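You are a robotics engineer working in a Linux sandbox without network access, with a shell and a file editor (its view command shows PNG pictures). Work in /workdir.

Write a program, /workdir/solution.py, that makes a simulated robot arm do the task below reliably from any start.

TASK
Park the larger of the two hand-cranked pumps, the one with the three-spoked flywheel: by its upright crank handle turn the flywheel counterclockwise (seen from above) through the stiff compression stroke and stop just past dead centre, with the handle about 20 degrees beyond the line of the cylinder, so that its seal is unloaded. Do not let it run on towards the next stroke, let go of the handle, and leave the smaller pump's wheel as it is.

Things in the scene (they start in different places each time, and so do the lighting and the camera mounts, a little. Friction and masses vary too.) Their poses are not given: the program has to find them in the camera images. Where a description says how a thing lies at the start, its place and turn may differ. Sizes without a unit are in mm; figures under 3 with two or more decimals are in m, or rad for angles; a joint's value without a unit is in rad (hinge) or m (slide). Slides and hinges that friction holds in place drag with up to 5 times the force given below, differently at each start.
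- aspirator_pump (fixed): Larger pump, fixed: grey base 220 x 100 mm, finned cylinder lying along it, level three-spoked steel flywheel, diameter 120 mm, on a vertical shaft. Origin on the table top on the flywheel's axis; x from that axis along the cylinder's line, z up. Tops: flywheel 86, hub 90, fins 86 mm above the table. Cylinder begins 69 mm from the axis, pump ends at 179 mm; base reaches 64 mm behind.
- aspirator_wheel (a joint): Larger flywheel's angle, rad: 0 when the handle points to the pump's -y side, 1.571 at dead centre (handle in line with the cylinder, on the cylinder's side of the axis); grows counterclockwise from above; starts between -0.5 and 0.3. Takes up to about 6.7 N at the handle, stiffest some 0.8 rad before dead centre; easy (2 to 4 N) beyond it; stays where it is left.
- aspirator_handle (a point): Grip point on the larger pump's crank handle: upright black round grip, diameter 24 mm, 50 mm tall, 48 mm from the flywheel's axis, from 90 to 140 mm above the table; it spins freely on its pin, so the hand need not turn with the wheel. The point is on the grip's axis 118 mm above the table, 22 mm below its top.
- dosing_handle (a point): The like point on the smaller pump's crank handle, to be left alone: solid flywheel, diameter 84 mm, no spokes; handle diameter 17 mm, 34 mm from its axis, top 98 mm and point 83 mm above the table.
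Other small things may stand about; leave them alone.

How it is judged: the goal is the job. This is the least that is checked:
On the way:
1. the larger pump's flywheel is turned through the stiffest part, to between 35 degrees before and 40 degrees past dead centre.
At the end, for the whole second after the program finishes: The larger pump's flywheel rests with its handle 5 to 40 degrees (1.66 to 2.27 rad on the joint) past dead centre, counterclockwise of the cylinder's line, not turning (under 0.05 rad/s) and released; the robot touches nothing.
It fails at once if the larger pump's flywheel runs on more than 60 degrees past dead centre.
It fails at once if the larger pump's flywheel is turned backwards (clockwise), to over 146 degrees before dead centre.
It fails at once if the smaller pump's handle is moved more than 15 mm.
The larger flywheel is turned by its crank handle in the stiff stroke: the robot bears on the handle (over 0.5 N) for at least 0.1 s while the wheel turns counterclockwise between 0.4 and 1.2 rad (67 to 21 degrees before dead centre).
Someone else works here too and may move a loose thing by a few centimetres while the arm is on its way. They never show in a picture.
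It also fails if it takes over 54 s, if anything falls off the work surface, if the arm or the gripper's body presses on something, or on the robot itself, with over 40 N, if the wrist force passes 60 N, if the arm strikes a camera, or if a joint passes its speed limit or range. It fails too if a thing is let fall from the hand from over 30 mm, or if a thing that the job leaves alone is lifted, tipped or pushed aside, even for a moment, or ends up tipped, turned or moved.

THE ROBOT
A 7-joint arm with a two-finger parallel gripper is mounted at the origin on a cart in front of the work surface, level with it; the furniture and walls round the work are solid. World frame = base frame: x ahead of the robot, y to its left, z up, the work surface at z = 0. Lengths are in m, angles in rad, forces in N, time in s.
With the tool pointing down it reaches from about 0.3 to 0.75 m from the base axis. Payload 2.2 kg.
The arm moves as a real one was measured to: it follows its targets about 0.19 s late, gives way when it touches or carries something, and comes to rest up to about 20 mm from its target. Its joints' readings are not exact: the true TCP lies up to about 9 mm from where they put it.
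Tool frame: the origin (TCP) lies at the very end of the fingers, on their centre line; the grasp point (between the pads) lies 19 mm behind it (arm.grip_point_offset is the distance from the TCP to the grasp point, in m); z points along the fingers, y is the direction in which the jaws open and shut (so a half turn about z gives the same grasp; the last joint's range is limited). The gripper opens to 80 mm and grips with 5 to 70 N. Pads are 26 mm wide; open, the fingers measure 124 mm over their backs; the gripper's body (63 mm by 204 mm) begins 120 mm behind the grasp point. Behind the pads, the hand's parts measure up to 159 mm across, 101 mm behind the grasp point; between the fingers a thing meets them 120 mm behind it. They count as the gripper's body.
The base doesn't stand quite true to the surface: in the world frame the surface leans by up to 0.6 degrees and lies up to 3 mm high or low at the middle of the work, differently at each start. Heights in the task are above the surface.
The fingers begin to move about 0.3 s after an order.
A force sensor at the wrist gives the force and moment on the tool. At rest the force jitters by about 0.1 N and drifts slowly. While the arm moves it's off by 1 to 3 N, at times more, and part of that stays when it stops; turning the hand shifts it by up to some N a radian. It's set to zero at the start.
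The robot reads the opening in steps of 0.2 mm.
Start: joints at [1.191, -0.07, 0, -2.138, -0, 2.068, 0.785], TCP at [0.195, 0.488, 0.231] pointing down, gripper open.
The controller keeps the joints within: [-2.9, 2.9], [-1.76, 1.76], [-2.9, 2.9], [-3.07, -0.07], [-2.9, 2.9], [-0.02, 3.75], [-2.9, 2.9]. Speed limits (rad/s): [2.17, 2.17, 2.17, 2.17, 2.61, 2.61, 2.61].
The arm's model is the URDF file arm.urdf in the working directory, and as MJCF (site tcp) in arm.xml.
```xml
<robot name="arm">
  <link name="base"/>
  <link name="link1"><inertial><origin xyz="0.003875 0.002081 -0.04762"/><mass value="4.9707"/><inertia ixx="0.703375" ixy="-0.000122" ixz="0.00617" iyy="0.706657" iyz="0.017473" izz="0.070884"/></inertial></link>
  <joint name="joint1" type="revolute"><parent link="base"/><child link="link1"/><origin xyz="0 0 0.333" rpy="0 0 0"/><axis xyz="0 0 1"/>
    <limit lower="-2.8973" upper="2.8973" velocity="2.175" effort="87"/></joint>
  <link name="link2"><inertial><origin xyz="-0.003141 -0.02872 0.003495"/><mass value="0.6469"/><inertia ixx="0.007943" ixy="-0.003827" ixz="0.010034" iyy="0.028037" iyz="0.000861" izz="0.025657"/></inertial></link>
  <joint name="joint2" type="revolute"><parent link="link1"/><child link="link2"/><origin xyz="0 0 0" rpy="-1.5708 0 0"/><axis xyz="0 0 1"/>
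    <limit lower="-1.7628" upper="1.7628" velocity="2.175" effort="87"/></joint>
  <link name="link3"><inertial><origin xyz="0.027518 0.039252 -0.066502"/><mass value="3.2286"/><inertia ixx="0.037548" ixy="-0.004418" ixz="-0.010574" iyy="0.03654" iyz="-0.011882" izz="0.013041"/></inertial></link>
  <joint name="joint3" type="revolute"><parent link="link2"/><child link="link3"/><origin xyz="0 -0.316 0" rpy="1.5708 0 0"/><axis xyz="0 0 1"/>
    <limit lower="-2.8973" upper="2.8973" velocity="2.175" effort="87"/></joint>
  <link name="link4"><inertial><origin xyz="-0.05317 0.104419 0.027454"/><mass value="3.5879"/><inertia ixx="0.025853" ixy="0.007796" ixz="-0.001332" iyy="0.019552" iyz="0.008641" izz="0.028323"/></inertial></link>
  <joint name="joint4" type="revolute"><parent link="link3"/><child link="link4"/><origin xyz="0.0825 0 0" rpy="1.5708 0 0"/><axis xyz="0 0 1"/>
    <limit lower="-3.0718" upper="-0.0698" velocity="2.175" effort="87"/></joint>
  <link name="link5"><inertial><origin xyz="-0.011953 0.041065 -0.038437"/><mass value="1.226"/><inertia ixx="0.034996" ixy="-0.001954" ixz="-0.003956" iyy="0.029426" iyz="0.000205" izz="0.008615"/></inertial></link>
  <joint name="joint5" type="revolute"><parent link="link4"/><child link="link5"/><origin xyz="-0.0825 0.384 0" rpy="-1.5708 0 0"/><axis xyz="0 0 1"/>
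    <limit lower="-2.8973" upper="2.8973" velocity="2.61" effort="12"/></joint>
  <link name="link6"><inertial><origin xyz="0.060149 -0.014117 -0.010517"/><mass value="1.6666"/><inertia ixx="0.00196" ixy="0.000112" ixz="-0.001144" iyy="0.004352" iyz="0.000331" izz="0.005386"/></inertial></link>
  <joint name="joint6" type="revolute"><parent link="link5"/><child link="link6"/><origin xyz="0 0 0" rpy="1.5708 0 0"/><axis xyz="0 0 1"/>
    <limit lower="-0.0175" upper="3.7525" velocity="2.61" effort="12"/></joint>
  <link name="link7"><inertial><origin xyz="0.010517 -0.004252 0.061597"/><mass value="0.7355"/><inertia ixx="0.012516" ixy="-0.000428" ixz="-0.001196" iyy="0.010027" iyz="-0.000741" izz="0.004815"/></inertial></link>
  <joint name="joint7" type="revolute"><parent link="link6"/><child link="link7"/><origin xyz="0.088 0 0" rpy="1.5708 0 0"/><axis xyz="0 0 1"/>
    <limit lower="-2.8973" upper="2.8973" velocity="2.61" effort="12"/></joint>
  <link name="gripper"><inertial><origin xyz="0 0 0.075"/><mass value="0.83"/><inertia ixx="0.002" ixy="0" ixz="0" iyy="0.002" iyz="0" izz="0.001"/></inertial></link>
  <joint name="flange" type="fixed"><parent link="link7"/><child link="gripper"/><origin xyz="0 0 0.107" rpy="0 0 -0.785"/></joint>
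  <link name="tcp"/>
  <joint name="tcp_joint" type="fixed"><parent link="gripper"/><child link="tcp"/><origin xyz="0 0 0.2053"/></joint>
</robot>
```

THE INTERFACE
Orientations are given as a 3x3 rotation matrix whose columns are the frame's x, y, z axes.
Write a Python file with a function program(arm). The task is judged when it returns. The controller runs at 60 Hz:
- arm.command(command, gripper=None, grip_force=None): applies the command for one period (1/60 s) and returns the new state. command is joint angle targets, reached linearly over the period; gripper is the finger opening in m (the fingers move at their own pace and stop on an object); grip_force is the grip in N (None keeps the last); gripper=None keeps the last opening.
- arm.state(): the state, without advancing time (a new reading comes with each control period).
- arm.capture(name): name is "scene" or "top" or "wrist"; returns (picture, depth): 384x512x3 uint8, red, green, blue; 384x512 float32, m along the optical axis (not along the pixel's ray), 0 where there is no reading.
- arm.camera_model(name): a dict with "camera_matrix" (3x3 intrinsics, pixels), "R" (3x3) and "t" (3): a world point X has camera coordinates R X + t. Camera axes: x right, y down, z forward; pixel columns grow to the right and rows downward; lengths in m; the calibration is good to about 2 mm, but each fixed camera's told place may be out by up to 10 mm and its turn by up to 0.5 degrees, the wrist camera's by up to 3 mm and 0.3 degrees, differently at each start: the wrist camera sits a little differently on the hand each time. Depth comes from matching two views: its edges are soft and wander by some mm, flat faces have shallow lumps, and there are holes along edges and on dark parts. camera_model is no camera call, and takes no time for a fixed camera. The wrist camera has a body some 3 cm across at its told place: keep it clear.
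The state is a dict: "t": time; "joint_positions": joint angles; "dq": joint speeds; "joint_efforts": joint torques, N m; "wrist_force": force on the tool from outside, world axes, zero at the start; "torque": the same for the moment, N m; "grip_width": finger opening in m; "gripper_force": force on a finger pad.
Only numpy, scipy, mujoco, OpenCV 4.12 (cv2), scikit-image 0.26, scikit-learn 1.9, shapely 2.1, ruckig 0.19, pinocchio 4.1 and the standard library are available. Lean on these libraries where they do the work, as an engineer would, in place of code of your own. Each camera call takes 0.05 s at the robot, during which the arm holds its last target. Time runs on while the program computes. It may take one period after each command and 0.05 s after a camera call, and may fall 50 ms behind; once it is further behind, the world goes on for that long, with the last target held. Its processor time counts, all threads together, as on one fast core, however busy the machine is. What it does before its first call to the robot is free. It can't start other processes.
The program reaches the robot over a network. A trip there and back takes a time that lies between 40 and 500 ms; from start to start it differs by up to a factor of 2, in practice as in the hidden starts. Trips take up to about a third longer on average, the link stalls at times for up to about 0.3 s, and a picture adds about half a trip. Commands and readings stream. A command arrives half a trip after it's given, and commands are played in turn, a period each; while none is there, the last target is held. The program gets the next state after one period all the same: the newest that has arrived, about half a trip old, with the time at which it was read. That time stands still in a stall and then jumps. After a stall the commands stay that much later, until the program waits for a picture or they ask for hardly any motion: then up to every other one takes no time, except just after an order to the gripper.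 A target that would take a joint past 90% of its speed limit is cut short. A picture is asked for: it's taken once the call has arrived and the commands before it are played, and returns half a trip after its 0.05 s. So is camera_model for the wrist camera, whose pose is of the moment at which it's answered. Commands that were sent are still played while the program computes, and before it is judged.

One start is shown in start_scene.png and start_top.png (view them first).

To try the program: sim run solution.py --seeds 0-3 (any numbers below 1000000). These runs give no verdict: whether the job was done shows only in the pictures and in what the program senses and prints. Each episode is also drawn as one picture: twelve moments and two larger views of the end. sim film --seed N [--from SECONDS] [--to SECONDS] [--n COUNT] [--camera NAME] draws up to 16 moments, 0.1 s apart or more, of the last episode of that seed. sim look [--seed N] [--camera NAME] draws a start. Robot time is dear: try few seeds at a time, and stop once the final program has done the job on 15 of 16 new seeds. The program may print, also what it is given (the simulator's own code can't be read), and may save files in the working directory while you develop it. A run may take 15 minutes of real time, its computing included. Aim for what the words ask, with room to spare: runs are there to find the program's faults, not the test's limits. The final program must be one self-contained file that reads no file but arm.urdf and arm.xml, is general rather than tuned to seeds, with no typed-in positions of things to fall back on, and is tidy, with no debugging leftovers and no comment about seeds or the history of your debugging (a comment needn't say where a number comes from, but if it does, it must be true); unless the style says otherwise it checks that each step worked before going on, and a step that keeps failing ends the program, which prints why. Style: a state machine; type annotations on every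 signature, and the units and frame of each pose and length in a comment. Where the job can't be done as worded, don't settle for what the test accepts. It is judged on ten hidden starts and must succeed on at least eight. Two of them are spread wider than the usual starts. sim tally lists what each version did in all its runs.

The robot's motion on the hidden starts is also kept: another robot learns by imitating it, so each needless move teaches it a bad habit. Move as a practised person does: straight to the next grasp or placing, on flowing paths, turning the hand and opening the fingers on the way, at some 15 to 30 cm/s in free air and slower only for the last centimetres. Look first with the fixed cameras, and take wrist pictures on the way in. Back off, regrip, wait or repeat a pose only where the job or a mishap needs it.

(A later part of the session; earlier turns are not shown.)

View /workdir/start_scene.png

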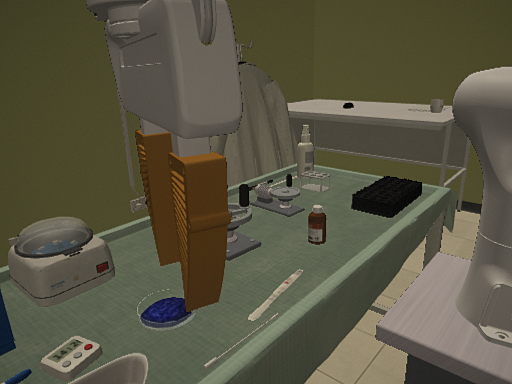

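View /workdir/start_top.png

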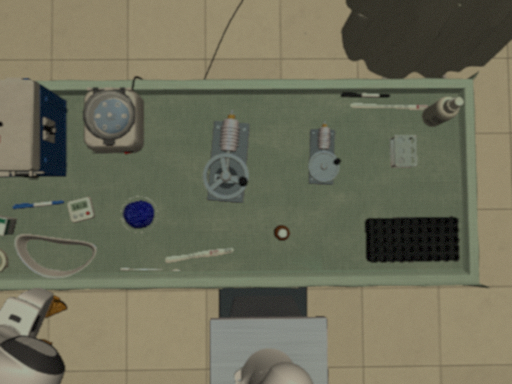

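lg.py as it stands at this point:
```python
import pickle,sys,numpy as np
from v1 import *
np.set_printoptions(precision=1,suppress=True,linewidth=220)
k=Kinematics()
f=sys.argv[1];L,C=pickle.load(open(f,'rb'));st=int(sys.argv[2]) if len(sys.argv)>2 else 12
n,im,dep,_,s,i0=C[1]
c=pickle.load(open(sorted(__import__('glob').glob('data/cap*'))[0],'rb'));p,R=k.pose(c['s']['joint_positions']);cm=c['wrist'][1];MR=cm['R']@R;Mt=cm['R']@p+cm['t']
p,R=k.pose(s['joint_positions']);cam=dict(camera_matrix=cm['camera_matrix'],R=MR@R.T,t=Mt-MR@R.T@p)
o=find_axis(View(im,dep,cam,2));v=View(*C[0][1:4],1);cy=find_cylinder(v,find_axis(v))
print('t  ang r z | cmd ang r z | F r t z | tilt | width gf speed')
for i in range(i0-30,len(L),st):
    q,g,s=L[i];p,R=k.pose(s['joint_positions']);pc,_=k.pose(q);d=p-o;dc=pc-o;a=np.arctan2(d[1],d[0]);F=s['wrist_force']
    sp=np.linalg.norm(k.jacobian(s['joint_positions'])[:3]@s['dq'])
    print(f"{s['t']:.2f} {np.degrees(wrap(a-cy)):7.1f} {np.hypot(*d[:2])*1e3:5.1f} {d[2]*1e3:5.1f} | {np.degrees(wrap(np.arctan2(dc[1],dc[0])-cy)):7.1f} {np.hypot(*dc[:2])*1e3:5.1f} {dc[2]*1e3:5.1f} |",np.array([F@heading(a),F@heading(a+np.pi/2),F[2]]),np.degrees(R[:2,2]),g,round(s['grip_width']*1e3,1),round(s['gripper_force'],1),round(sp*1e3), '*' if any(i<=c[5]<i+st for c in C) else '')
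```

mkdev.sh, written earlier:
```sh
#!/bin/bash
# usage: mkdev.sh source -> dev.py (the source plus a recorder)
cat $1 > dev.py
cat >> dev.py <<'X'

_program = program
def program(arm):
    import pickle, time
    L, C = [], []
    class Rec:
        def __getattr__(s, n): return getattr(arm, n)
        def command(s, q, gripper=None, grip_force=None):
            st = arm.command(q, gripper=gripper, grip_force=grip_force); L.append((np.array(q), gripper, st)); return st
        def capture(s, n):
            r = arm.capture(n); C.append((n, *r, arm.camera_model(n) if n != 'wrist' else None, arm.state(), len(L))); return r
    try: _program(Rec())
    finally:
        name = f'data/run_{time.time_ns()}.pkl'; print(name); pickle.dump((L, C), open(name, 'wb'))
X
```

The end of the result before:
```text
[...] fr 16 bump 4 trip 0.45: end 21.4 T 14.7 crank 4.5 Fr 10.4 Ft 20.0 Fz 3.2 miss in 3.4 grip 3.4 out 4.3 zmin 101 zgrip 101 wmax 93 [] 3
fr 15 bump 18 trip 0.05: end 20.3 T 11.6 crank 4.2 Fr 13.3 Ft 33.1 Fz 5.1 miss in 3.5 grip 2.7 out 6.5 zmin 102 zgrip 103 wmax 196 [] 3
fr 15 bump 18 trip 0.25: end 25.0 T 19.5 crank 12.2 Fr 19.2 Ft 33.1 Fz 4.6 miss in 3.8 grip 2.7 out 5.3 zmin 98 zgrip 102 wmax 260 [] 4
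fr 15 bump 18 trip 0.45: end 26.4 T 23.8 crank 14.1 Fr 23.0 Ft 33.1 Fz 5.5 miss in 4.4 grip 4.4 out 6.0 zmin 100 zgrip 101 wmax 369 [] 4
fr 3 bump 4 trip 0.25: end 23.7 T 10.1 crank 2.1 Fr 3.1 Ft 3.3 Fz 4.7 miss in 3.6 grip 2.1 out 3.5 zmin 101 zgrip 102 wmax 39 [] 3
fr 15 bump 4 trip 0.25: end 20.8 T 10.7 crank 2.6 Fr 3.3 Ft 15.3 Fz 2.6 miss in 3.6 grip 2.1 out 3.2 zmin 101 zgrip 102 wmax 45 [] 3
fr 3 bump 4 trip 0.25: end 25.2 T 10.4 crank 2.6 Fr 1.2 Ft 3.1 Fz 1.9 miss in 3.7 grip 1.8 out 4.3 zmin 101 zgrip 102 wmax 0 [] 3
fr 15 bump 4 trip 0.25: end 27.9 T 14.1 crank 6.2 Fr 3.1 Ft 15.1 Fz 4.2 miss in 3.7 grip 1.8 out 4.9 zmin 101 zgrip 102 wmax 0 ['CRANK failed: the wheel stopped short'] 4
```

```bash
cd /workdir; ./mkdev.sh solution.py; sim run dev.py --seeds 1-4 | tee out.txt; f=$(grep -o 'data/run.*pkl' out.txt | head -2); for x in $f; do python lg.py $x 10; done
```

```text
seed 1: ran (18.36 s)
  peaks (forces smoothed over 0.04 s; joint_speed as a share of its limit): {'wrist_N': 17.09, 'joint_speed': 0.36}
  printed:
    The handle is at -116.1 degrees from dead centre.
    CRANK failed: the wheel stopped short
    The handle is at +15.4 degrees from dead centre.
    The pump is parked.
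    data/run_1799217665218619026.pkl
seed 2: ran (34.08 s)
  peaks (forces smoothed over 0.04 s; joint_speed as a share of its limit): {'wrist_N': 20.09, 'joint_speed': 0.32}
  printed:
    The handle is at -87.3 degrees from dead centre.
    CRANK failed: the wheel stopped short
    The handle is at +6.7 degrees from dead centre.
    REACH failed: the hand did not get to the handle
    The handle is at +6.2 degrees from dead centre.
    CRANK failed: the wheel stopped short
    The handle is at +7.5 degrees from dead centre.
    The wheel is still not parked after 3 tries.
    Gave up: the pump is not known to be parked.
    data/run_1799217706779261785.pkl
seed 3: ran (35.19 s)
  peaks (forces smoothed over 0.04 s; joint_speed as a share of its limit): {'wrist_N': 31.67, 'joint_speed': 0.35}
  printed:
    The handle is at -113.1 degrees from dead centre.
    CRANK failed: the wheel stopped short
    The handle is at -3.0 degrees from dead centre.
    CRANK failed: the wheel stopped short
    The handle is at -2.6 degrees from dead centre.
    REACH failed: the hand did not get to the handle
    The handle is at -1.9 degrees from dead centre.
    The wheel is still not parked after 3 tries.
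    Gave up: the pump is not known to be parked.
    data/run_1799217710968548748.pkl
seed 4: ran (17.25 s)
  peaks (forces smoothed over 0.04 s; joint_speed as a share of its limit): {'wrist_N': 26.97, 'joint_speed': 0.29}
  printed:
    The handle is at -91.7 degrees from dead centre.
    CRANK failed: the wheel stopped short
    The handle is at +11.8 degrees from dead centre.
    The pump is parked.
    data/run_1799217664101248154.pkl
seed 1 drawn, picture: /workdir/pics/film_16_1.png
seed 2 drawn, picture: /workdir/pics/film_16_2.png
seed 3 drawn, picture: /workdir/pics/film_16_3.png
seed 4 drawn, picture: /workdir/pics/film_16_4.png
4 run
t  ang r z | cmd ang r z | F r t z | tilt | width gf speed
3.44    95.2  58.6 191.1 |  -136.2  34.3 190.6 | [-1.1  0.1  2. ] [-0.9  0.5] 0.056 56.0 0.0 279 
3.60   133.2  28.0 188.3 |  -132.9  42.9 191.6 | [-0.2  0.9 -1.9] [-0.9  0.5] 0.056 56.0 0.0 224 
3.77  -164.1  31.6 187.0 |  -133.2  44.2 190.9 | [-0.3  0.5 -0.2] [-0.7  0.5] 0.056 56.0 0.0 132 
4.29  -144.1  43.9 187.2 |  -131.2  47.9 188.4 | [-0.2 -0.1 -0.1] [-0.5  0.3] 0.056 56.0 0.0 3 *
4.46  -143.8  43.9 187.0 |  -126.3  47.2 182.6 | [ 0.  -0.4  0. ] [-0.5  0.3] 0.056 56.0 0.0 1 
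4.62  -143.3  44.7 186.7 |  -117.6  49.4 170.0 | [-0.1 -0.2  0.3] [-0.5  0.3] 0.056 56.0 0.0 16 
4.79  -140.8  45.6 183.3 |  -112.6  51.3 152.7 | [ 0.2 -0.7  0.8] [-0.8  0.4] 0.056 56.0 0.0 43 
4.94  -133.8  45.9 174.7 |  -111.0  51.3 132.9 | [ 0.1 -0.1  0.8] [-0.9  0.4] 0.056 56.0 0.0 90 
5.12  -124.3  48.2 156.8 |  -110.7  50.5 116.1 | [0.5 0.4 0.6] [-0.7  0.4] 0.056 56.0 0.0 117 
5.28  -118.4  51.2 139.1 |  -112.3  48.2 106.8 | [ 0.6 -0.5 -0.5] [-0.6  0.3] 0.056 56.0 0.0 119 
5.45  -116.0  52.7 120.5 |  -113.1  46.8 104.0 | [ 0.2  0.5 -0.6] [-0.6  0.3] 0.056 56.0 0.0 102 
5.62  -116.8  51.9 106.5 |  -113.0  46.1 102.2 | [-0.5 -0.4 -0.4] [-0.4  0.3] 0.056 56.0 0.0 55 
5.79  -118.2  50.3 101.5 |  -113.4  45.4 102.0 | [-0.  -0.2 -0.3] [-0.3  0.2] 0.0 56.0 0.0 15 
5.92  -118.1  49.4 100.5 |  -114.0  45.2 103.0 | [-0.4 -0.4 -0.3] [-0.3  0.2] 0.0 56.0 0.0 8 
6.12  -117.7  48.4  99.8 |  -114.3  45.1 103.7 | [-0.3 -0.   0. ] [-0.2  0.2] 0.0 56.0 0.0 5 
6.29  -117.4  48.1  99.6 |  -114.8  44.7 104.8 | [-0.2 -0.2 -0.1] [-0.2  0.2] 0.0 46.8 0.0 1 
6.45  -117.2  48.1  99.6 |  -115.4  44.5 105.7 | [-0.1 -0.3 -0.1] [-0.2  0.1] 0.0 31.2 0.0 1 
6.62  -116.3  48.9  99.8 |  -112.2  44.5 107.1 | [ 0.6 -0.7  0.5] [0. 0.] 0.0 20.6 55.0 0 
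6.78  -116.3  48.9  99.8 |  -106.4  44.4 109.1 | [ 0.3 -0.6  0.2] [0. 0.] 0.0 20.6 55.0 0 
6.96  -116.1  48.8  99.8 |  -100.9  44.6 109.9 | [ 0.9 -2.  -0.3] [0. 0.] 0.0 20.6 55.0 0 
7.09  -116.0  48.8  99.8 |   -93.3  45.6 110.7 | [ 1.8 -2.8 -0.8] [0.1 0. ] 0.0 20.6 55.0 0 
7.29  -115.9  48.7  99.9 |   -84.4  47.3 111.1 | [ 3.3 -4.9 -0.6] [0.1 0. ] 0.0 20.6 55.0 0 
7.46  -115.8  48.6  99.9 |   -73.6  50.4 111.8 | [ 4.3 -6.5  0.3] [ 0.  -0.1] 0.0 20.6 55.0 0 
7.62  -115.5  48.6 100.0 |   -62.1  53.9 111.6 | [ 5.1 -9.3 -1.2] [-0.1 -0.5] 0.0 20.6 55.0 1 
7.79  -115.2  48.6 100.1 |   -50.5  57.7 109.8 | [  7.3 -12.3  -2.4] [-0.3 -0.9] 0.0 20.6 55.0 3 
7.94  -111.5  48.6 100.2 |   -41.6  59.8 108.0 | [  8.6 -12.6  -2.4] [-0.3 -1.2] 0.0 20.6 55.0 42 
8.12   -97.8  49.0 100.1 |   -35.4  59.0 107.3 | [  6.2 -13.1  -1.6] [-0.1 -1.3] 0.0 20.6 55.0 81 
8.28   -84.3  49.3 100.0 |   -28.1  59.2 106.7 | [  3.2 -14.1  -0.6] [-0.  -1.4] 0.0 20.6 55.0 64 
8.43   -76.4  49.4 100.0 |   -20.5  60.1 106.6 | [  2.9 -14.5  -1.1] [-0.3 -1.3] 0.0 20.6 55.0 31 
8.62   -70.4  49.4  99.9 |   -12.6  61.0 105.7 | [  3.  -15.   -1.6] [-0.4 -1.3] 0.0 20.6 55.0 28 
8.79   -63.9  49.4  99.9 |    -5.0  61.6 104.9 | [  3.5 -15.5  -2.3] [-0.4 -1.4] 0.0 20.6 55.0 37 
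8.96   -56.2  49.5  99.8 |     2.8  61.8 104.1 | [  1.2 -16.   -2. ] [-0.4 -1.4] 0.0 20.6 55.0 41 
9.12   -48.7  49.5  99.7 |    11.8  61.1 105.9 | [ -1.3 -15.9   1.9] [-0.6 -1.4] 0.0 20.6 55.0 35 
9.28   -43.0  49.5  99.7 |    21.3  60.4 108.0 | [ -2.  -15.7   1.3] [-0.8 -1.3] 0.0 20.6 55.0 28 
9.46   -36.7  49.2  99.7 |    30.3  60.4 107.2 | [  1.  -15.9  -3.4] [-0.9 -1.3] 0.0 20.6 55.0 38 
9.62   -28.3  49.0  99.7 |    36.6  61.0 105.5 | [  2.1 -15.7  -4.8] [-0.9 -1.3] 0.0 20.6 55.0 52 
9.79   -18.1  48.8  99.6 |    41.5  60.9 104.2 | [  2.2 -15.6  -4.3] [-0.5 -1.4] 0.0 20.6 55.0 48 
9.95    -9.6  48.8  99.5 |    45.0  60.5 103.5 | [  2.6 -14.3  -5.2] [ 0.1 -1.5] 0.0 20.6 55.0 45 
10.12    -0.4  48.7  99.4 |    46.8  60.3 103.0 | [  2.6 -13.6  -4. ] [ 0.5 -1.5] 0.0 20.6 55.0 43 
10.26     5.5  48.6  99.4 |    47.4  59.4 103.3 | [  2.1 -13.2  -3.6] [ 0.6 -1.2] 0.0 20.6 55.0 32 
10.45    11.0  48.5  99.3 |    47.1  58.4 103.2 | [  1.8 -12.3  -3.5] [ 0.7 -0.9] 0.0 20.6 55.0 18 
10.61    13.3  48.5  99.3 |    46.4  57.9 103.0 | [  1.7 -12.4  -4.6] [ 0.8 -0.7] 0.0 20.6 55.0 7 
10.78    14.1  48.5  99.3 |    46.3  56.9 103.0 | [  1.2 -12.   -4.3] [ 0.9 -0.7] 0.0 20.6 55.0 0 
10.93    14.1  48.6  99.3 |    46.0  55.9 102.9 | [  0.6 -12.   -4. ] [ 0.9 -0.7] 0.0 20.6 55.0 0 
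11.12    14.1  48.6  99.3 |    46.0  54.7 103.1 | [  0.5 -12.   -3.8] [ 0.9 -0.6] 0.0 20.6 55.0 0 
11.28    14.1  48.6  99.3 |    46.1  53.3 103.0 | [  0.3 -12.   -3.7] [ 0.9 -0.6] 0.0 20.6 55.0 0 
11.45    14.1  48.6  99.3 |    45.9  52.5 103.0 | [  0.8 -11.7  -3.9] [ 0.9 -0.6] 0.0 20.6 55.0 0 
11.62    14.1  48.6  99.3 |    45.7  51.7 103.0 | [  1.2 -11.4  -4. ] [ 0.9 -0.5] 0.0 20.6 55.0 1 
11.79    14.1  48.6  99.3 |    45.4  51.3 102.8 | [  1.5 -11.3  -4.2] [ 0.9 -0.4] 0.0 20.6 55.0 0 
11.96    14.1  48.5  99.3 |    45.0  50.9 102.7 | [  1.7 -11.2  -4.1] [ 0.9 -0.4] 0.0 20.6 55.0 1 
12.10    14.1  48.5  99.3 |    44.8  50.5 102.4 | [  1.8 -11.1  -4.3] [ 1.  -0.3] 0.0 20.6 55.0 1 
12.29    14.1  48.5  99.3 |    44.4  50.3 102.2 | [  1.9 -11.   -4.1] [ 1.  -0.3] 0.0 20.6 55.0 0 
12.44    14.1  48.5  99.3 |    44.1  50.0 102.0 | [  1.9 -11.1  -4. ] [ 1.  -0.3] 0.0 20.6 55.0 0 
12.62    14.1  48.5  99.3 |    43.6  49.9 101.9 | [  2.1 -11.   -4. ] [ 1.  -0.3] 0.0 20.6 55.0 0 
12.78    14.0  48.5  99.3 |    43.1  49.8 101.7 | [  2.1 -10.6  -4.4] [ 1.  -0.2] 0.0 20.6 55.0 0 
12.94    14.0  48.5  99.3 |    42.8  49.8 101.2 | [  2.3 -10.8  -4.5] [ 1.  -0.2] 0.0 20.6 55.0 0 
13.12    14.0  48.5  99.3 |    42.4  49.7 100.9 | [  2.3 -10.8  -4.5] [ 1.  -0.2] 0.0 20.6 55.0 1 
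13.28    14.0  48.5  99.3 |    42.0  49.7 100.4 | [  2.3 -10.8  -4.5] [ 1.  -0.2] 0.0 20.6 55.0 0 
13.46    14.0  48.5  99.3 |    41.7  49.8  99.8 | [  2.3 -10.9  -4.6] [ 1.  -0.2] 0.0 20.6 55.0 0 
13.62    14.0  48.5  99.3 |    41.4  49.7  99.4 | [  2.2 -10.8  -4.7] [ 1.  -0.2] 0.0 20.6 55.0 0 
13.78    14.0  48.5  99.3 |    41.0  49.7  98.8 | [  2.2 -10.7  -4.6] [ 1.  -0.2] 0.0 20.6 55.0 1 
13.95    14.0  48.5  99.3 |    40.7  49.8  98.3 | [  2.2 -10.8  -4.6] [ 1.  -0.2] 0.0 20.6 55.0 0 
14.12    14.0  48.5  99.3 |    40.3  49.8  97.9 | [  2.1 -10.8  -4.3] [ 1.  -0.2] 0.0 20.6 55.0 1 
14.28    14.0  48.5  99.3 |    39.7  49.8  97.8 | [  2.3 -10.5  -3.7] [ 1.  -0.2] 0.0 20.6 55.0 1 
14.46    14.0  48.5  99.3 |    39.1  49.8  97.8 | [  2.2 -10.5  -3.6] [ 1.  -0.2] 0.0 20.6 55.0 0 
14.61    14.0  48.5  99.3 |    38.5  49.9  97.9 | [  2.1 -10.3  -3.2] [ 1.  -0.2] 0.0 20.6 55.0 1 
14.78    14.0  48.5  99.2 |    20.4  47.8  93.2 | [  2.1 -10.5  -3. ] [ 1.  -0.2] 0.056 20.6 55.0 1 
14.95    14.0  48.5  99.2 |    10.2  47.7  99.8 | [  2.2 -10.5  -3.1] [ 1.  -0.2] 0.056 20.6 55.0 1 
15.11    13.3  48.7  99.3 |    10.1  47.5 101.6 | [-0.3 -0.3  4.5] [ 1.  -0.2] 0.056 20.6 55.0 1 
15.29    13.3  48.3  98.9 |    11.0  47.0 103.6 | [-0.   0.2  0. ] [ 0.9 -0.2] 0.056 28.4 0.0 12 
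15.43    13.1  47.4  97.8 |    10.8  47.2 107.8 | [-0.2 -0.3  0.3] [ 0.8 -0.1] 0.056 41.4 0.0 8 
15.61    12.0  46.9  98.6 |    12.2  47.1 126.2 | [-0.2  0.1 -0.1] [ 0.7 -0.1] 0.056 55.2 0.0 7 
15.78    11.8  47.0 100.2 |    12.5  47.2 151.0 | [-0.   0.3 -0.8] [ 0.5 -0. ] 0.056 56.0 0.0 15 
15.93    10.4  47.5 104.1 |    13.9  46.9 178.2 | [ 0.2  0.2 -0.3] [0.2 0.1] 0.056 56.0 0.0 47 
16.12     8.4  48.4 121.3 |    14.7  46.5 196.1 | [-1.2  0.1 -1.6] [-0.2  0.2] 0.056 56.0 0.0 140 
16.29     7.4  48.8 150.2 |    15.7  46.1 201.5 | [0.8 0.1 0.3] [-0.3  0.2] 0.056 56.0 0.0 180 
16.46     8.4  48.4 177.5 |    16.5  45.9 204.3 | [ 0.1  0.3 -0.1] [-0.1  0.2] 0.056 56.0 0.0 136 
t  ang r z | cmd ang r z | F r t z | tilt | width gf speed
2.80  -172.7  90.7 196.2 |  -120.7  35.6 193.5 | [ 0.9  1.3 -2.4] [0.5 0.4] 0.056 56.0 0.0 252 
2.96  -154.7  64.3 192.7 |  -110.3  36.0 193.7 | [0.2 1.5 0.3] [0.3 0.3] 0.056 56.0 0.0 194 
3.11  -134.2  50.8 190.9 |  -108.0  36.2 192.8 | [-0.5  0.2 -0. ] [0.  0.2] 0.056 56.0 0.0 131 
3.69  -111.2  44.0 188.7 |  -101.9  36.0 190.5 | [0.3 0.2 0.3] [-0.3  0.1] 0.056 56.0 0.0 5 *
3.85  -110.7  43.7 188.5 |   -98.8  36.9 185.8 | [ 0.3 -0.1  0.5] [-0.3  0.1] 0.056 56.0 0.0 1 
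4.03  -110.2  43.7 188.4 |   -89.5  40.2 173.0 | [0.2 0.1 0.1] [-0.3  0.1] 0.056 56.0 0.0 10 
4.20  -107.3  44.7 185.9 |   -84.0  43.1 154.4 | [ 0.3 -0.5  0.8] [-0.6  0.1] 0.056 56.0 0.0 34 
4.36  -102.1  46.2 178.7 |   -82.3  45.0 133.7 | [ 1.1 -0.6  0.1] [-0.9  0. ] 0.056 56.0 0.0 73 
4.53   -92.7  46.1 164.7 |   -83.4  47.2 116.2 | [ 0.9 -1.   0.9] [-1. -0.] 0.056 56.0 0.0 104 
4.68   -86.6  45.8 148.0 |   -84.8  48.6 107.0 | [0.7 0.1 1.5] [-0.8 -0. ] 0.056 56.0 0.0 128 
4.87   -85.1  47.3 124.5 |   -85.6  49.2 104.2 | [ 0.   0.2 -0.2] [-0.6 -0. ] 0.056 56.0 0.0 120 
5.03   -86.6  49.4 109.0 |   -85.7  49.4 102.4 | [ 0.5 -0.7 -1.3] [-0.4 -0. ] 0.056 56.0 0.0 65 
5.20   -88.2  50.6 102.9 |   -86.2  49.6 100.7 | [ 0.2 -0.2 -0.6] [-0.3 -0. ] 0.0 56.0 0.0 14 
5.33   -88.5  50.8 102.1 |   -86.7  49.4 101.5 | [ 0.2 -0.1 -0.1] [-0.2  0. ] 0.0 56.0 0.0 3 
5.53   -88.8  51.1 101.5 |   -86.6  49.2 101.7 | [ 0.3 -0.5  0.3] [-0.2  0. ] 0.0 56.0 0.0 6 
5.70   -89.2  51.3 100.9 |   -86.8  49.0 101.8 | [ 0.2 -0.   0.3] [-0.2  0. ] 0.0 49.8 0.0 1 
5.87   -88.5  50.1 101.1 |   -86.9  48.8 101.8 | [-4.8  1.  -2.8] [0. 0.] 0.0 33.6 3.6 60 
6.03   -88.1  43.9 101.0 |   -85.7  47.3 101.7 | [-0.7 -0.1  1.6] [0.6 0.2] 0.0 20.6 55.0 10 
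6.20   -88.0  44.0 101.0 |   -78.7  48.9 105.6 | [-3.  -1.1  1.9] [0.6 0.2] 0.0 20.6 55.0 0 
6.37   -88.0  44.0 101.0 |   -73.5  49.2 106.9 | [-2.9 -1.2  2. ] [0.6 0.2] 0.0 20.6 55.0 0 
6.53   -87.9  44.0 101.0 |   -66.7  50.7 108.3 | [-2.7 -1.8  0.5] [0.7 0.2] 0.0 20.6 55.0 0 
6.69   -87.7  44.0 101.1 |   -58.6  52.2 107.6 | [-3.3 -3.  -1.2] [0.7 0.2] 0.0 20.6 55.0 0 
6.87   -87.4  43.9 101.1 |   -49.0  53.9 107.6 | [-2.4 -6.8  1. ] [0.7 0.3] 0.0 20.6 55.0 1 
7.02   -87.2  43.9 101.1 |   -38.2  56.1 109.1 | [-1.8 -8.8  1.8] [0.4 0.4] 0.0 20.6 55.0 1 
7.20   -87.0  44.0 101.2 |   -27.0  58.3 110.7 | [  0.4 -12.8   3.2] [-0.6  0.5] 0.0 20.6 55.0 2 
7.36   -86.6  44.0 101.2 |   -15.2  61.1 112.4 | [  2.6 -16.3   3.7] [-1.7  0.6] 0.0 20.6 55.0 6 
7.53   -81.9  44.0 101.3 |    -5.6  62.0 112.6 | [  4.7 -16.    4. ] [-2.3  0.7] 0.0 20.6 55.0 35 
7.67   -73.6  44.1 101.3 |     0.4  60.8 112.1 | [  6.  -16.6   3.4] [-2.4  0.7] 0.0 20.6 55.0 47 
7.87   -61.9  44.4 101.4 |     8.4  60.5 111.6 | [  6.4 -18.6   3.8] [-2.3  0.7] 0.0 20.6 55.0 42 
8.00   -56.0  44.7 101.4 |    16.9  60.4 111.7 | [  5.  -18.    4.3] [-2.5  0.6] 0.0 20.6 55.0 31 
8.19   -48.8  45.0 101.5 |    27.9  59.9 111.6 | [  4.6 -18.    3.8] [-2.5  0.4] 0.0 20.6 55.0 30 
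8.37   -41.8  45.3 101.6 |    37.9  60.3 110.8 | [  5.1 -19.    3.3] [-2.5 -0. ] 0.0 20.6 55.0 32 
8.53   -34.5  45.6 101.7 |    45.5  60.8 110.1 | [  6.4 -18.3   2.8] [-2.3 -0.5] 0.0 20.6 55.0 38 
8.70   -26.3  46.0 101.8 |    51.7  61.1 109.0 | [  7.7 -18.7   1.6] [-2.1 -1. ] 0.0 20.6 55.1 43 
8.87   -17.4  46.6 101.9 |    56.1  61.4 108.3 | [  7.5 -18.5   1.4] [-1.8 -1.4] 0.0 20.6 55.1 45 
9.03    -8.6  47.2 101.9 |    58.7  61.4 107.7 | [  7.  -18.1  -0.1] [-1.6 -1.6] 0.0 20.6 55.1 43 
9.20    -0.6  47.8 102.0 |    58.9  61.2 106.6 | [  7.2 -16.6  -1.6] [-1.4 -1.7] 0.0 20.6 55.1 37 
9.37     5.6  48.3 102.0 |    57.9  61.0 105.4 | [  6.6 -16.   -1.2] [-1.3 -1.7] 0.0 20.6 55.1 26 
9.53     9.6  48.6 102.1 |    57.0  60.9 105.2 | [  5.3 -16.3  -0.9] [-1.1 -1.7] 0.0 20.6 55.1 16 
9.62    10.9  48.8 102.1 |    56.4  60.1 104.7 | [  4.5 -15.7  -0.4] [-1.  -1.7] 0.0 20.6 55.1 9 
9.83    11.9  49.0 102.1 |    56.3  59.0 104.5 | [  3.3 -15.4   0.1] [-0.9 -1.7] 0.0 20.6 55.1 1 
10.03    11.9  49.0 102.1 |    56.0  58.0 104.4 | [  2.7 -15.2   0.3] [-0.9 -1.7] 0.0 20.6 55.1 0 
10.20    11.9  49.0 102.1 |    55.8  56.8 104.3 | [  2.5 -15.4   0.3] [-0.9 -1.7] 0.0 20.6 55.1 0 
10.36    11.9  49.0 102.1 |    55.8  55.4 104.5 | [  2.2 -15.4   1.2] [-0.8 -1.7] 0.0 20.6 55.1 1 
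10.53    12.0  49.1 102.0 |    56.0  54.1 105.8 | [  1.3 -15.2   2.5] [-0.8 -1.7] 0.0 20.6 55.1 0 
10.70    12.0  49.1 102.0 |    56.2  52.6 108.0 | [  0.7 -14.9   4.6] [-0.8 -1.7] 0.0 20.6 55.1 0 
10.84    12.0  49.1 102.0 |    56.3  51.5 109.7 | [  1.  -15.4   4.1] [-0.7 -1.7] 0.0 20.6 55.1 0 
11.02    12.1  49.0 102.0 |    55.4  50.9 110.5 | [  2.  -15.4   2.8] [-0.5 -1.6] 0.0 20.6 55.1 1 
11.20    12.2  49.0 102.1 |    54.1  50.4 110.8 | [  3.4 -15.1   1.4] [-0.2 -1.6] 0.0 20.6 55.0 0 
11.36    12.1  49.0 102.1 |    52.7  49.9 111.1 | [  3.6 -14.8   0.4] [-0.  -1.6] 0.0 20.6 55.0 0 
11.53    12.1  49.0 102.1 |    51.4  49.3 111.0 | [  3.6 -13.8   0. ] [ 0.1 -1.6] 0.0 20.6 55.0 0 
11.68    12.1  49.0 102.1 |    50.1  48.7 110.9 | [  3.5 -13.5  -0.3] [ 0.1 -1.5] 0.0 20.6 55.0 1 
11.86    12.0  49.0 102.1 |    48.7  48.4 110.9 | [  3.7 -12.8   0. ] [ 0.1 -1.3] 0.0 20.6 55.0 0 
12.03    12.0  49.0 102.1 |    47.3  48.0 111.0 | [  3.5 -12.1  -0.1] [ 0.1 -1.2] 0.0 20.6 55.0 1 
12.19    11.9  49.0 102.1 |    46.0  47.5 110.6 | [  3.3 -11.6  -0.1] [ 0.1 -1.1] 0.0 20.6 55.0 0 
12.35    11.9  49.0 102.0 |    44.8  47.3 110.6 | [  3.5 -11.2  -0.2] [ 0.1 -1. ] 0.0 20.6 55.0 0 
12.52    11.9  49.0 102.0 |    43.6  47.0 110.5 | [  3.3 -10.9  -0.3] [ 0.1 -1. ] 0.0 20.6 55.0 1 
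12.69    11.8  49.0 102.0 |    42.6  46.7 110.4 | [  3.1 -10.6  -0.1] [ 0.1 -0.9] 0.0 20.6 55.0 0 
12.86    11.8  49.0 102.0 |    41.5  46.5 110.4 | [  2.9 -10.1  -0.1] [ 0.1 -0.9] 0.0 20.6 55.0 0 
13.03    11.8  49.0 102.0 |    40.5  46.3 110.4 | [ 2.8 -9.8  0.2] [ 0.1 -0.9] 0.0 20.6 55.0 1 
13.18    11.7  49.0 102.0 |    39.5  46.1 110.3 | [ 2.8 -9.5 -0.3] [ 0.1 -0.8] 0.0 20.6 55.0 0 
13.36    11.7  49.0 102.0 |    38.6  45.9 110.3 | [ 2.7 -9.2 -0. ] [ 0.1 -0.8] 0.0 20.6 55.0 0 
13.52    11.7  49.0 102.0 |    26.6  44.7 111.3 | [ 2.6 -8.9 -0.2] [ 0.1 -0.8] 0.056 20.6 55.0 0 
13.69    11.7  49.0 102.0 |    11.4  45.0 108.5 | [ 2.6 -8.7 -0.1] [ 0.1 -0.8] 0.056 20.6 55.0 0 
13.86    11.7  49.0 102.0 |     6.9  46.4 109.1 | [ 2.7 -8.5 -0.3] [ 0.1 -0.7] 0.056 20.6 55.0 0 
14.03    11.0  49.0 101.9 |     7.9  46.1 108.9 | [ 0.5  0.2 -1. ] [ 0.3 -0.1] 0.056 20.6 55.0 1 
14.18    10.8  48.9 101.9 |     9.0  45.9 108.7 | [0.  0.2 0.1] [0.3 0. ] 0.056 26.2 0.0 11 
14.36     7.6  49.1 101.8 |     7.6  45.8 112.7 | [ 0.1 -0.6  0.1] [0.3 0.1] 0.056 42.9 0.0 13 
14.53     6.9  49.0 101.9 |     6.8  45.0 129.3 | [-0.2 -0.2 -0.2] [0.3 0.1] 0.056 55.3 0.0 0 
14.69     6.9  49.0 102.0 |     7.7  44.9 152.5 | [ 0.  -0.  -0.1] [0.3 0.1] 0.056 56.0 0.0 2 
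14.87     7.8  50.4 105.7 |     7.8  45.5 176.5 | [ 0.1 -0.2 -1. ] [0.7 0.1] 0.056 56.0 0.0 54 
15.03     9.5  53.3 119.0 |     7.9  45.6 195.0 | [-0.2 -1.2 -0.3] [1.7 0.2] 0.056 56.0 0.0 111 
15.19     8.1  50.7 141.5 |     8.6  46.3 201.7 | [-0.8  1.3 -1.2] [1.9 0.2] 0.056 56.0 0.0 158 
15.37     6.9  48.7 169.4 |     8.4  46.3 204.6 | [-1.2  0.5  1.2] [1.6 0.2] 0.056 56.0 0.0 150 
15.52     6.7  48.2 187.6 |     8.6  46.5 206.1 | [-0.2 -0.7  0.9] [1.1 0.2] 0.056 56.0 0.0 86 *
16.14     7.2  49.0 198.2 |     9.2  47.6 206.5 | [-0.3 -0.1  0.2] [0.6 0.1] 0.056 56.0 0.0 1 
16.31     7.2  49.0 198.2 |     8.3  48.6 197.5 | [-0.2 -0.2  0.3] [0.6 0.1] 0.056 56.0 0.0 1 
16.48     7.2  48.9 198.5 |     6.5  49.3 181.6 | [ 0.1 -0.1  0. ] [0.5 0.1] 0.056 56.0 0.0 4 
16.65     6.6  48.8 197.0 |     5.4  50.3 158.5 | [ 0.  -0.2  0.6] [0.4 0.1] 0.056 56.0 0.0 29 
16.79     4.2  47.8 189.9 |     4.8  50.6 135.2 | [-0.2 -0.8  0.5] [-0.4  0.1] 0.056 56.0 0.0 77 
16.98     1.4  47.8 170.2 |     4.4  50.7 118.5 | [ 0.2 -0.5 -0.6] [-1.5  0. ] 0.056 56.0 0.0 129 
17.13     0.9  48.6 152.5 |     4.2  50.4 109.1 | [-0.6 -0.5 -1.4] [-1.9  0. ] 0.056 56.0 0.0 84 
17.28     1.9  50.0 141.3 |     4.1  50.2 105.9 | [0.2 0.3 1.2] [-1.6  0. ] 0.056 56.0 0.0 87 
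17.48     1.8  50.3 121.4 |     4.3  50.4 104.6 | [ 0.3 -1.3 -1.3] [-0.9  0. ] 0.056 56.0 0.0 99 
17.64     1.0  49.4 108.8 |     4.3  50.4 104.1 | [-0.4 -0.8  0.1] [-0.5  0. ] 0.056 56.0 0.0 52 
17.81     0.5  48.8 104.1 |     4.3  50.3 103.7 | [-0.2 -0.1 -0. ] [-0.3  0.1] 0.056 56.0 0.0 8 
17.98     0.6  48.9 103.8 |     4.2  50.1 103.9 | [-0.2 -0.5  0.4] [-0.2  0.1] 0.056 56.0 0.0 1 
18.15     0.6  49.0 103.6 |     4.3  50.1 103.8 | [-0.1 -0.2 -0. ] [-0.2  0.1] 0.056 56.0 0.0 2 
18.31     0.5  48.9 103.3 |     4.4  50.1 103.8 | [-0.   0.1  0.5] [-0.2  0.1] 0.056 56.0 0.0 1 
18.48     0.5  48.9 103.1 |     4.4  50.0 103.9 | [-0.3 -0.1  0.1] [-0.1  0.1] 0.056 56.0 0.0 0 
18.65     0.5  48.9 103.1 |     4.4  50.0 103.9 | [-0.2 -0.   0.3] [-0.1  0.1] 0.056 56.0 0.0 0 
18.82     0.5  48.9 103.1 |     4.4  49.9 104.0 | [-0.1 -0.   0.2] [-0.1  0.1] 0.056 56.0 0.0 0 
18.97     0.5  48.9 103.1 |     4.5  49.8 104.0 | [-0.2  0.1  0.3] [-0.1  0.1] 0.056 56.0 0.0 0 
19.13     0.5  48.9 103.1 |     4.5  49.8 104.1 | [-0.3  0.   0.3] [-0.1  0.1] 0.056 56.0 0.0 0 
19.31     0.5  48.9 103.1 |     4.6  49.7 104.2 | [-0.2 -0.   0.3] [-0.1  0.1] 0.056 56.0 0.0 0 
19.47     0.5  48.9 103.1 |     4.6  49.7 104.2 | [-0.1  0.   0.4] [-0.1  0.1] 0.056 56.0 0.0 0 
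19.64     0.5  48.9 103.1 |    -2.9  48.7 104.6 | [-0.2 -0.   0.1] [-0.1  0.1] 0.056 56.0 0.0 0 
19.82     0.5  48.9 103.1 |    -1.0  49.1 106.1 | [-0.3  0.1  0.3] [-0.1  0.1] 0.056 56.0 0.0 3 
19.98    -3.2  50.0 101.3 |    -2.4  47.6 122.0 | [ 0.3 -0.7 -0.3] [-0.1  0.1] 0.056 56.0 0.0 29 
20.15    -4.0  49.7 100.8 |    -1.9  47.6 144.9 | [-0.1 -0.2 -0.3] [-0.2  0.1] 0.056 56.0 0.0 2 
20.32    -2.9  50.9 104.6 |    -2.1  47.5 171.3 | [ 0.3 -0.3 -0.5] [0.2 0.1] 0.056 56.0 0.0 64 
20.48    -0.3  53.9 120.3 |    -2.3  46.9 193.8 | [-0.6  0.8 -0.5] [1.5 0.1] 0.056 56.0 0.0 125 
20.64    -1.2  52.6 144.6 |    -2.1  47.1 201.7 | [-1.1  0.8 -0.2] [1.6 0.1] 0.056 56.0 0.0 175 
20.79    -2.4  51.0 170.3 |    -2.4  46.8 204.8 | [-0.9  0.9  0.4] [1.3 0.1] 0.056 56.0 0.0 159 
20.95    -2.8  50.2 189.8 |    -2.4  46.7 206.6 | [ 0.6 -0.5  1. ] [0.9 0.1] 0.056 56.0 0.0 80 *
21.57    -2.4  50.4 198.2 |    -1.6  47.2 206.6 | [ 0.  -0.3 -0.1] [0.5 0.1] 0.056 56.0 0.0 2 
21.73    -2.4  50.4 198.3 |     0.3  47.8 195.7 | [-0.  -0.1 -0.1] [0.5 0.1] 0.056 56.0 0.0 0 
21.90    -2.3  50.4 198.6 |     2.2  48.4 178.5 | [ 0.3 -0.4  0. ] [0.5 0.1] 0.056 56.0 0.0 2 
22.07    -2.1  49.9 197.4 |     3.7  49.0 153.9 | [ 0.7 -0.4  1.1] [0.3 0.1] 0.056 56.0 0.0 26 
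22.23    -3.1  47.7 188.9 |     4.4  49.3 130.8 | [ 0.4 -0.9  0.5] [-0.6  0.1] 0.056 56.0 0.0 79 
22.39    -2.8  47.4 171.8 |     4.9  49.3 115.2 | [ 1.1 -0.4  1.4] [-1.3  0.1] 0.056 56.0 0.0 141 
22.55    -1.1  48.9 147.0 |     5.2  48.9 108.0 | [ 0.4  0.2 -0.3] [-1.3  0.1] 0.056 56.0 0.0 163 
22.73    -0.2  49.8 120.6 |     5.5  48.7 105.8 | [-0.1 -0.5 -0.5] [-0.8  0.1] 0.056 56.0 0.0 115 
22.90    -0.5  49.3 107.5 |     6.0  48.7 103.8 | [-0.1 -0.9 -0.4] [-0.5  0.1] 0.056 56.0 0.0 44 
23.03    -0.7  49.0 104.3 |     6.3  48.5 103.9 | [-0.3 -0.6  0.1] [-0.3  0.1] 0.056 56.0 0.0 8 
23.23    -0.5  48.9 103.7 |     6.5  48.1 104.1 | [ 0.1 -0.2  0.4] [-0.2  0.1] 0.056 56.0 0.0 3 
23.38    -0.4  48.7 103.3 |     6.9  48.0 103.9 | [-0.2 -0.1  0.3] [-0.2  0.1] 0.056 56.0 0.0 2 
23.56     0.1  48.4 103.1 |     6.9  47.8 104.1 | [ 0.2 -0.4  0.2] [-0.2  0.1] 0.056 56.0 0.0 4 
23.73     0.8  48.0 103.0 |     7.0  47.8 104.3 | [ 0.  -0.1  0.4] [-0.2  0.1] 0.0 56.0 0.0 4 
23.88     1.3  47.7 103.0 |     6.9  47.9 104.8 | [-0.  -0.5  0.3] [-0.2  0.1] 0.0 56.0 0.0 3 
24.05     1.6  47.5 103.0 |     6.8  47.9 105.0 | [ 0.  -0.3  0.3] [-0.1  0.1] 0.0 56.0 0.0 1 
24.23     1.9  47.5 103.0 |     6.9  48.0 105.5 | [ 0.1 -0.2  0.4] [-0.1  0.1] 0.0 54.9 0.0 1 
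24.39     2.0  47.5 103.0 |     6.9  48.0 105.8 | [ 0.1 -0.3  0.2] [-0.1  0.1] 0.0 40.3 0.0 1 
24.55     9.5  48.4 103.2 |     7.0  48.8 105.3 | [ 1.6  5.3 -1. ] [0.6 0.2] 0.0 24.6 2.9 52 
24.71    11.1  48.4 103.2 |     7.7  48.6 106.0 | [0.2 1.8 0.3] [0.7 0.1] 0.0 20.6 55.0 1 
24.89    11.1  48.4 103.2 |     7.9  49.0 106.5 | [0.6 1.9 0.3] [0.7 0.1] 0.0 20.6 55.0 0 
25.06    11.1  48.4 103.2 |    10.7  49.3 106.8 | [0.4 1.9 0.3] [0.7 0.1] 0.0 20.6 55.0 0 
25.23    11.1  48.4 103.2 |    13.7  49.5 107.3 | [0.2 2.1 0.1] [0.7 0.1] 0.0 20.6 55.0 0 
25.40    11.1  48.4 103.2 |    16.6  49.9 107.6 | [0.3 2.1 0.3] [0.7 0.1] 0.0 20.6 55.0 0 
25.56    11.1  48.4 103.2 |    19.4  50.2 108.0 | [0.4 1.7 0.4] [0.7 0.1] 0.0 20.6 55.0 0 
25.73    11.2  48.4 103.3 |    21.0  50.5 108.1 | [ 0.4  0.8 -0.2] [0.7 0.1] 0.0 20.6 55.0 0 
25.90    11.3  48.5 103.3 |    21.5  50.9 107.6 | [ 0.3 -0.7 -0.2] [0.7 0.1] 0.0 20.6 55.0 0 
26.06    11.4  48.5 103.3 |    22.6  50.7 107.7 | [-0.2 -1.7  0.1] [0.7 0.1] 0.0 20.6 55.0 0 
26.23    11.5  48.5 103.3 |    23.9  50.5 108.1 | [ 0.  -2.7  0.4] [0.6 0.1] 0.0 20.6 55.0 1 
26.40    11.5  48.4 103.3 |    25.0  50.5 108.2 | [-0.3 -3.2  0.3] [0.3 0.1] 0.0 20.6 55.0 1 
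26.54    11.5  48.4 103.3 |    26.2  50.6 108.3 | [-0.1 -4.3  0.1] [-0.   0.1] 0.0 20.6 55.0 1 
26.72    11.5  48.4 103.3 |    27.5  50.8 108.4 | [-0.  -5.1  0.3] [-0.2  0.1] 0.0 20.6 55.0 0 
26.89    11.5  48.4 103.3 |    28.9  51.0 108.7 | [ 0.1 -5.6  0.4] [-0.3  0. ] 0.0 20.6 55.0 1 
27.05    11.6  48.4 103.3 |    30.1  51.0 108.7 | [ 0.1 -6.   0.3] [-0.3 -0.1] 0.0 20.6 55.0 0 
27.22    11.6  48.4 103.3 |    31.3  51.1 108.7 | [ 0.2 -6.4 -0. ] [-0.3 -0.2] 0.0 20.6 55.0 0 
27.38    11.6  48.4 103.3 |    32.4  51.2 108.8 | [ 0.1 -6.8 -0.1] [-0.3 -0.3] 0.0 20.6 55.0 0 
27.57    11.7  48.4 103.3 |    33.5  51.4 108.9 | [ 0.5 -7.6  0.1] [-0.3 -0.5] 0.0 20.6 55.0 0 
27.71    11.7  48.4 103.3 |    34.4  51.6 109.0 | [ 0.5 -7.6  0.4] [-0.3 -0.5] 0.0 20.6 55.0 1 
27.90    11.8  48.4 103.4 |    35.5  51.7 109.2 | [ 0.6 -8.3  0.3] [-0.3 -0.6] 0.0 20.6 55.0 1 
28.07    11.8  48.4 103.4 |    36.4  51.9 109.1 | [ 0.6 -8.6  0.3] [-0.3 -0.6] 0.0 20.6 55.0 0 
28.23    11.8  48.4 103.4 |    37.2  52.1 109.3 | [ 1.  -8.8  0.3] [-0.3 -0.7] 0.0 20.6 55.0 1 
28.36    11.8  48.4 103.4 |    38.1  52.2 109.4 | [ 0.7 -9.   0.2] [-0.3 -0.7] 0.0 20.6 55.0 0 
28.57    11.9  48.4 103.4 |    38.7  52.4 109.4 | [ 0.9 -9.5  0.2] [-0.3 -0.7] 0.0 20.6 55.0 0 
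28.73    11.9  48.4 103.4 |    39.2  52.5 109.4 | [ 1.3 -9.5  0.3] [-0.3 -0.7] 0.0 20.6 55.0 1 
28.88    11.9  48.4 103.4 |    39.7  52.7 109.5 | [ 0.9 -9.8  0.3] [-0.3 -0.8] 0.0 20.6 55.0 1 
29.06    11.9  48.4 103.4 |    40.4  52.8 109.6 | [  1.  -10.    0.2] [-0.3 -0.8] 0.0 20.6 55.0 1 
29.22    11.9  48.4 103.4 |    40.8  52.9 109.6 | [  1.3 -10.3   0.2] [-0.4 -0.8] 0.0 20.6 55.0 0 
29.39    11.9  48.4 103.4 |    41.2  53.1 109.6 | [  1.1 -10.5   0.2] [-0.4 -0.8] 0.0 20.6 55.0 1 
29.56    11.9  48.5 103.4 |    41.7  53.1 109.7 | [  1.1 -10.5   0.6] [-0.4 -0.8] 0.0 20.6 55.0 1 
29.71    12.0  48.4 103.4 |    42.0  53.2 109.8 | [  1.  -10.7   0.3] [-0.4 -0.8] 0.0 20.6 55.0 0 
29.89    12.0  48.4 103.4 |    42.4  53.3 109.7 | [  1.  -11.    0.3] [-0.4 -0.8] 0.0 20.6 55.0 0 
30.05    12.0  48.4 103.4 |    20.4  48.7 109.6 | [  1.3 -10.9   0.4] [-0.4 -0.9] 0.056 20.6 55.0 0 
30.23    12.0  48.4 103.4 |    12.8  50.4 108.8 | [  1.1 -11.    0.2] [-0.4 -0.9] 0.056 20.6 55.0 0 
30.39    11.3  48.6 103.4 |    11.4  49.1 109.5 | [-0.9 -3.1 -0.2] [-0.4 -0.9] 0.056 20.6 55.0 0 
30.55    11.0  48.6 103.3 |    11.3  49.8 108.9 | [-0.  -0.3  0. ] [-0.4 -0.9] 0.056 28.4 0.0 3 
30.63    11.0  48.7 103.3 |    11.0  49.4 115.2 | [-0.5 -0.5 -0. ] [-0.4 -0.9] 0.056 36.3 0.0 2 
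30.90     9.8  49.2 103.3 |    10.4  48.6 134.6 | [ 0.  -0.6  0.1] [-0.4 -0.8] 0.056 55.6 0.0 3 
31.06     9.6  49.3 103.3 |    10.4  48.8 158.2 | [ 0.1 -0.4 -0. ] [-0.4 -0.8] 0.056 56.0 0.0 1 
31.23    10.0  49.1 103.3 |    10.4  49.3 181.9 | [ 0.1 -0.5 -0.2] [-0.4 -0.7] 0.056 56.0 0.0 3 
31.40    10.9  51.4 107.4 |     9.8  48.6 198.1 | [-0.1 -0.2 -0.7] [-0.  -0.5] 0.056 56.0 0.0 63 
31.57    10.9  52.7 124.9 |     8.9  47.2 203.6 | [-0.1 -1.5 -0.9] [ 0.2 -0.3] 0.056 56.0 0.0 145 
31.72    10.6  53.2 148.9 |     8.4  46.3 206.6 | [-0.1 -0.   0.6] [ 0.2 -0.2] 0.056 56.0 0.0 167 
31.90    10.1  53.3 177.4 |     8.2  46.2 207.7 | [-0.4 -0.1  0.6] [ 0.3 -0.1] 0.056 56.0 0.0 134 
32.06     9.3  52.3 192.2 |     8.3  46.3 207.9 | [-0.5  0.5  0.6] [ 0.4 -0.1] 0.056 56.0 0.0 55 *
```

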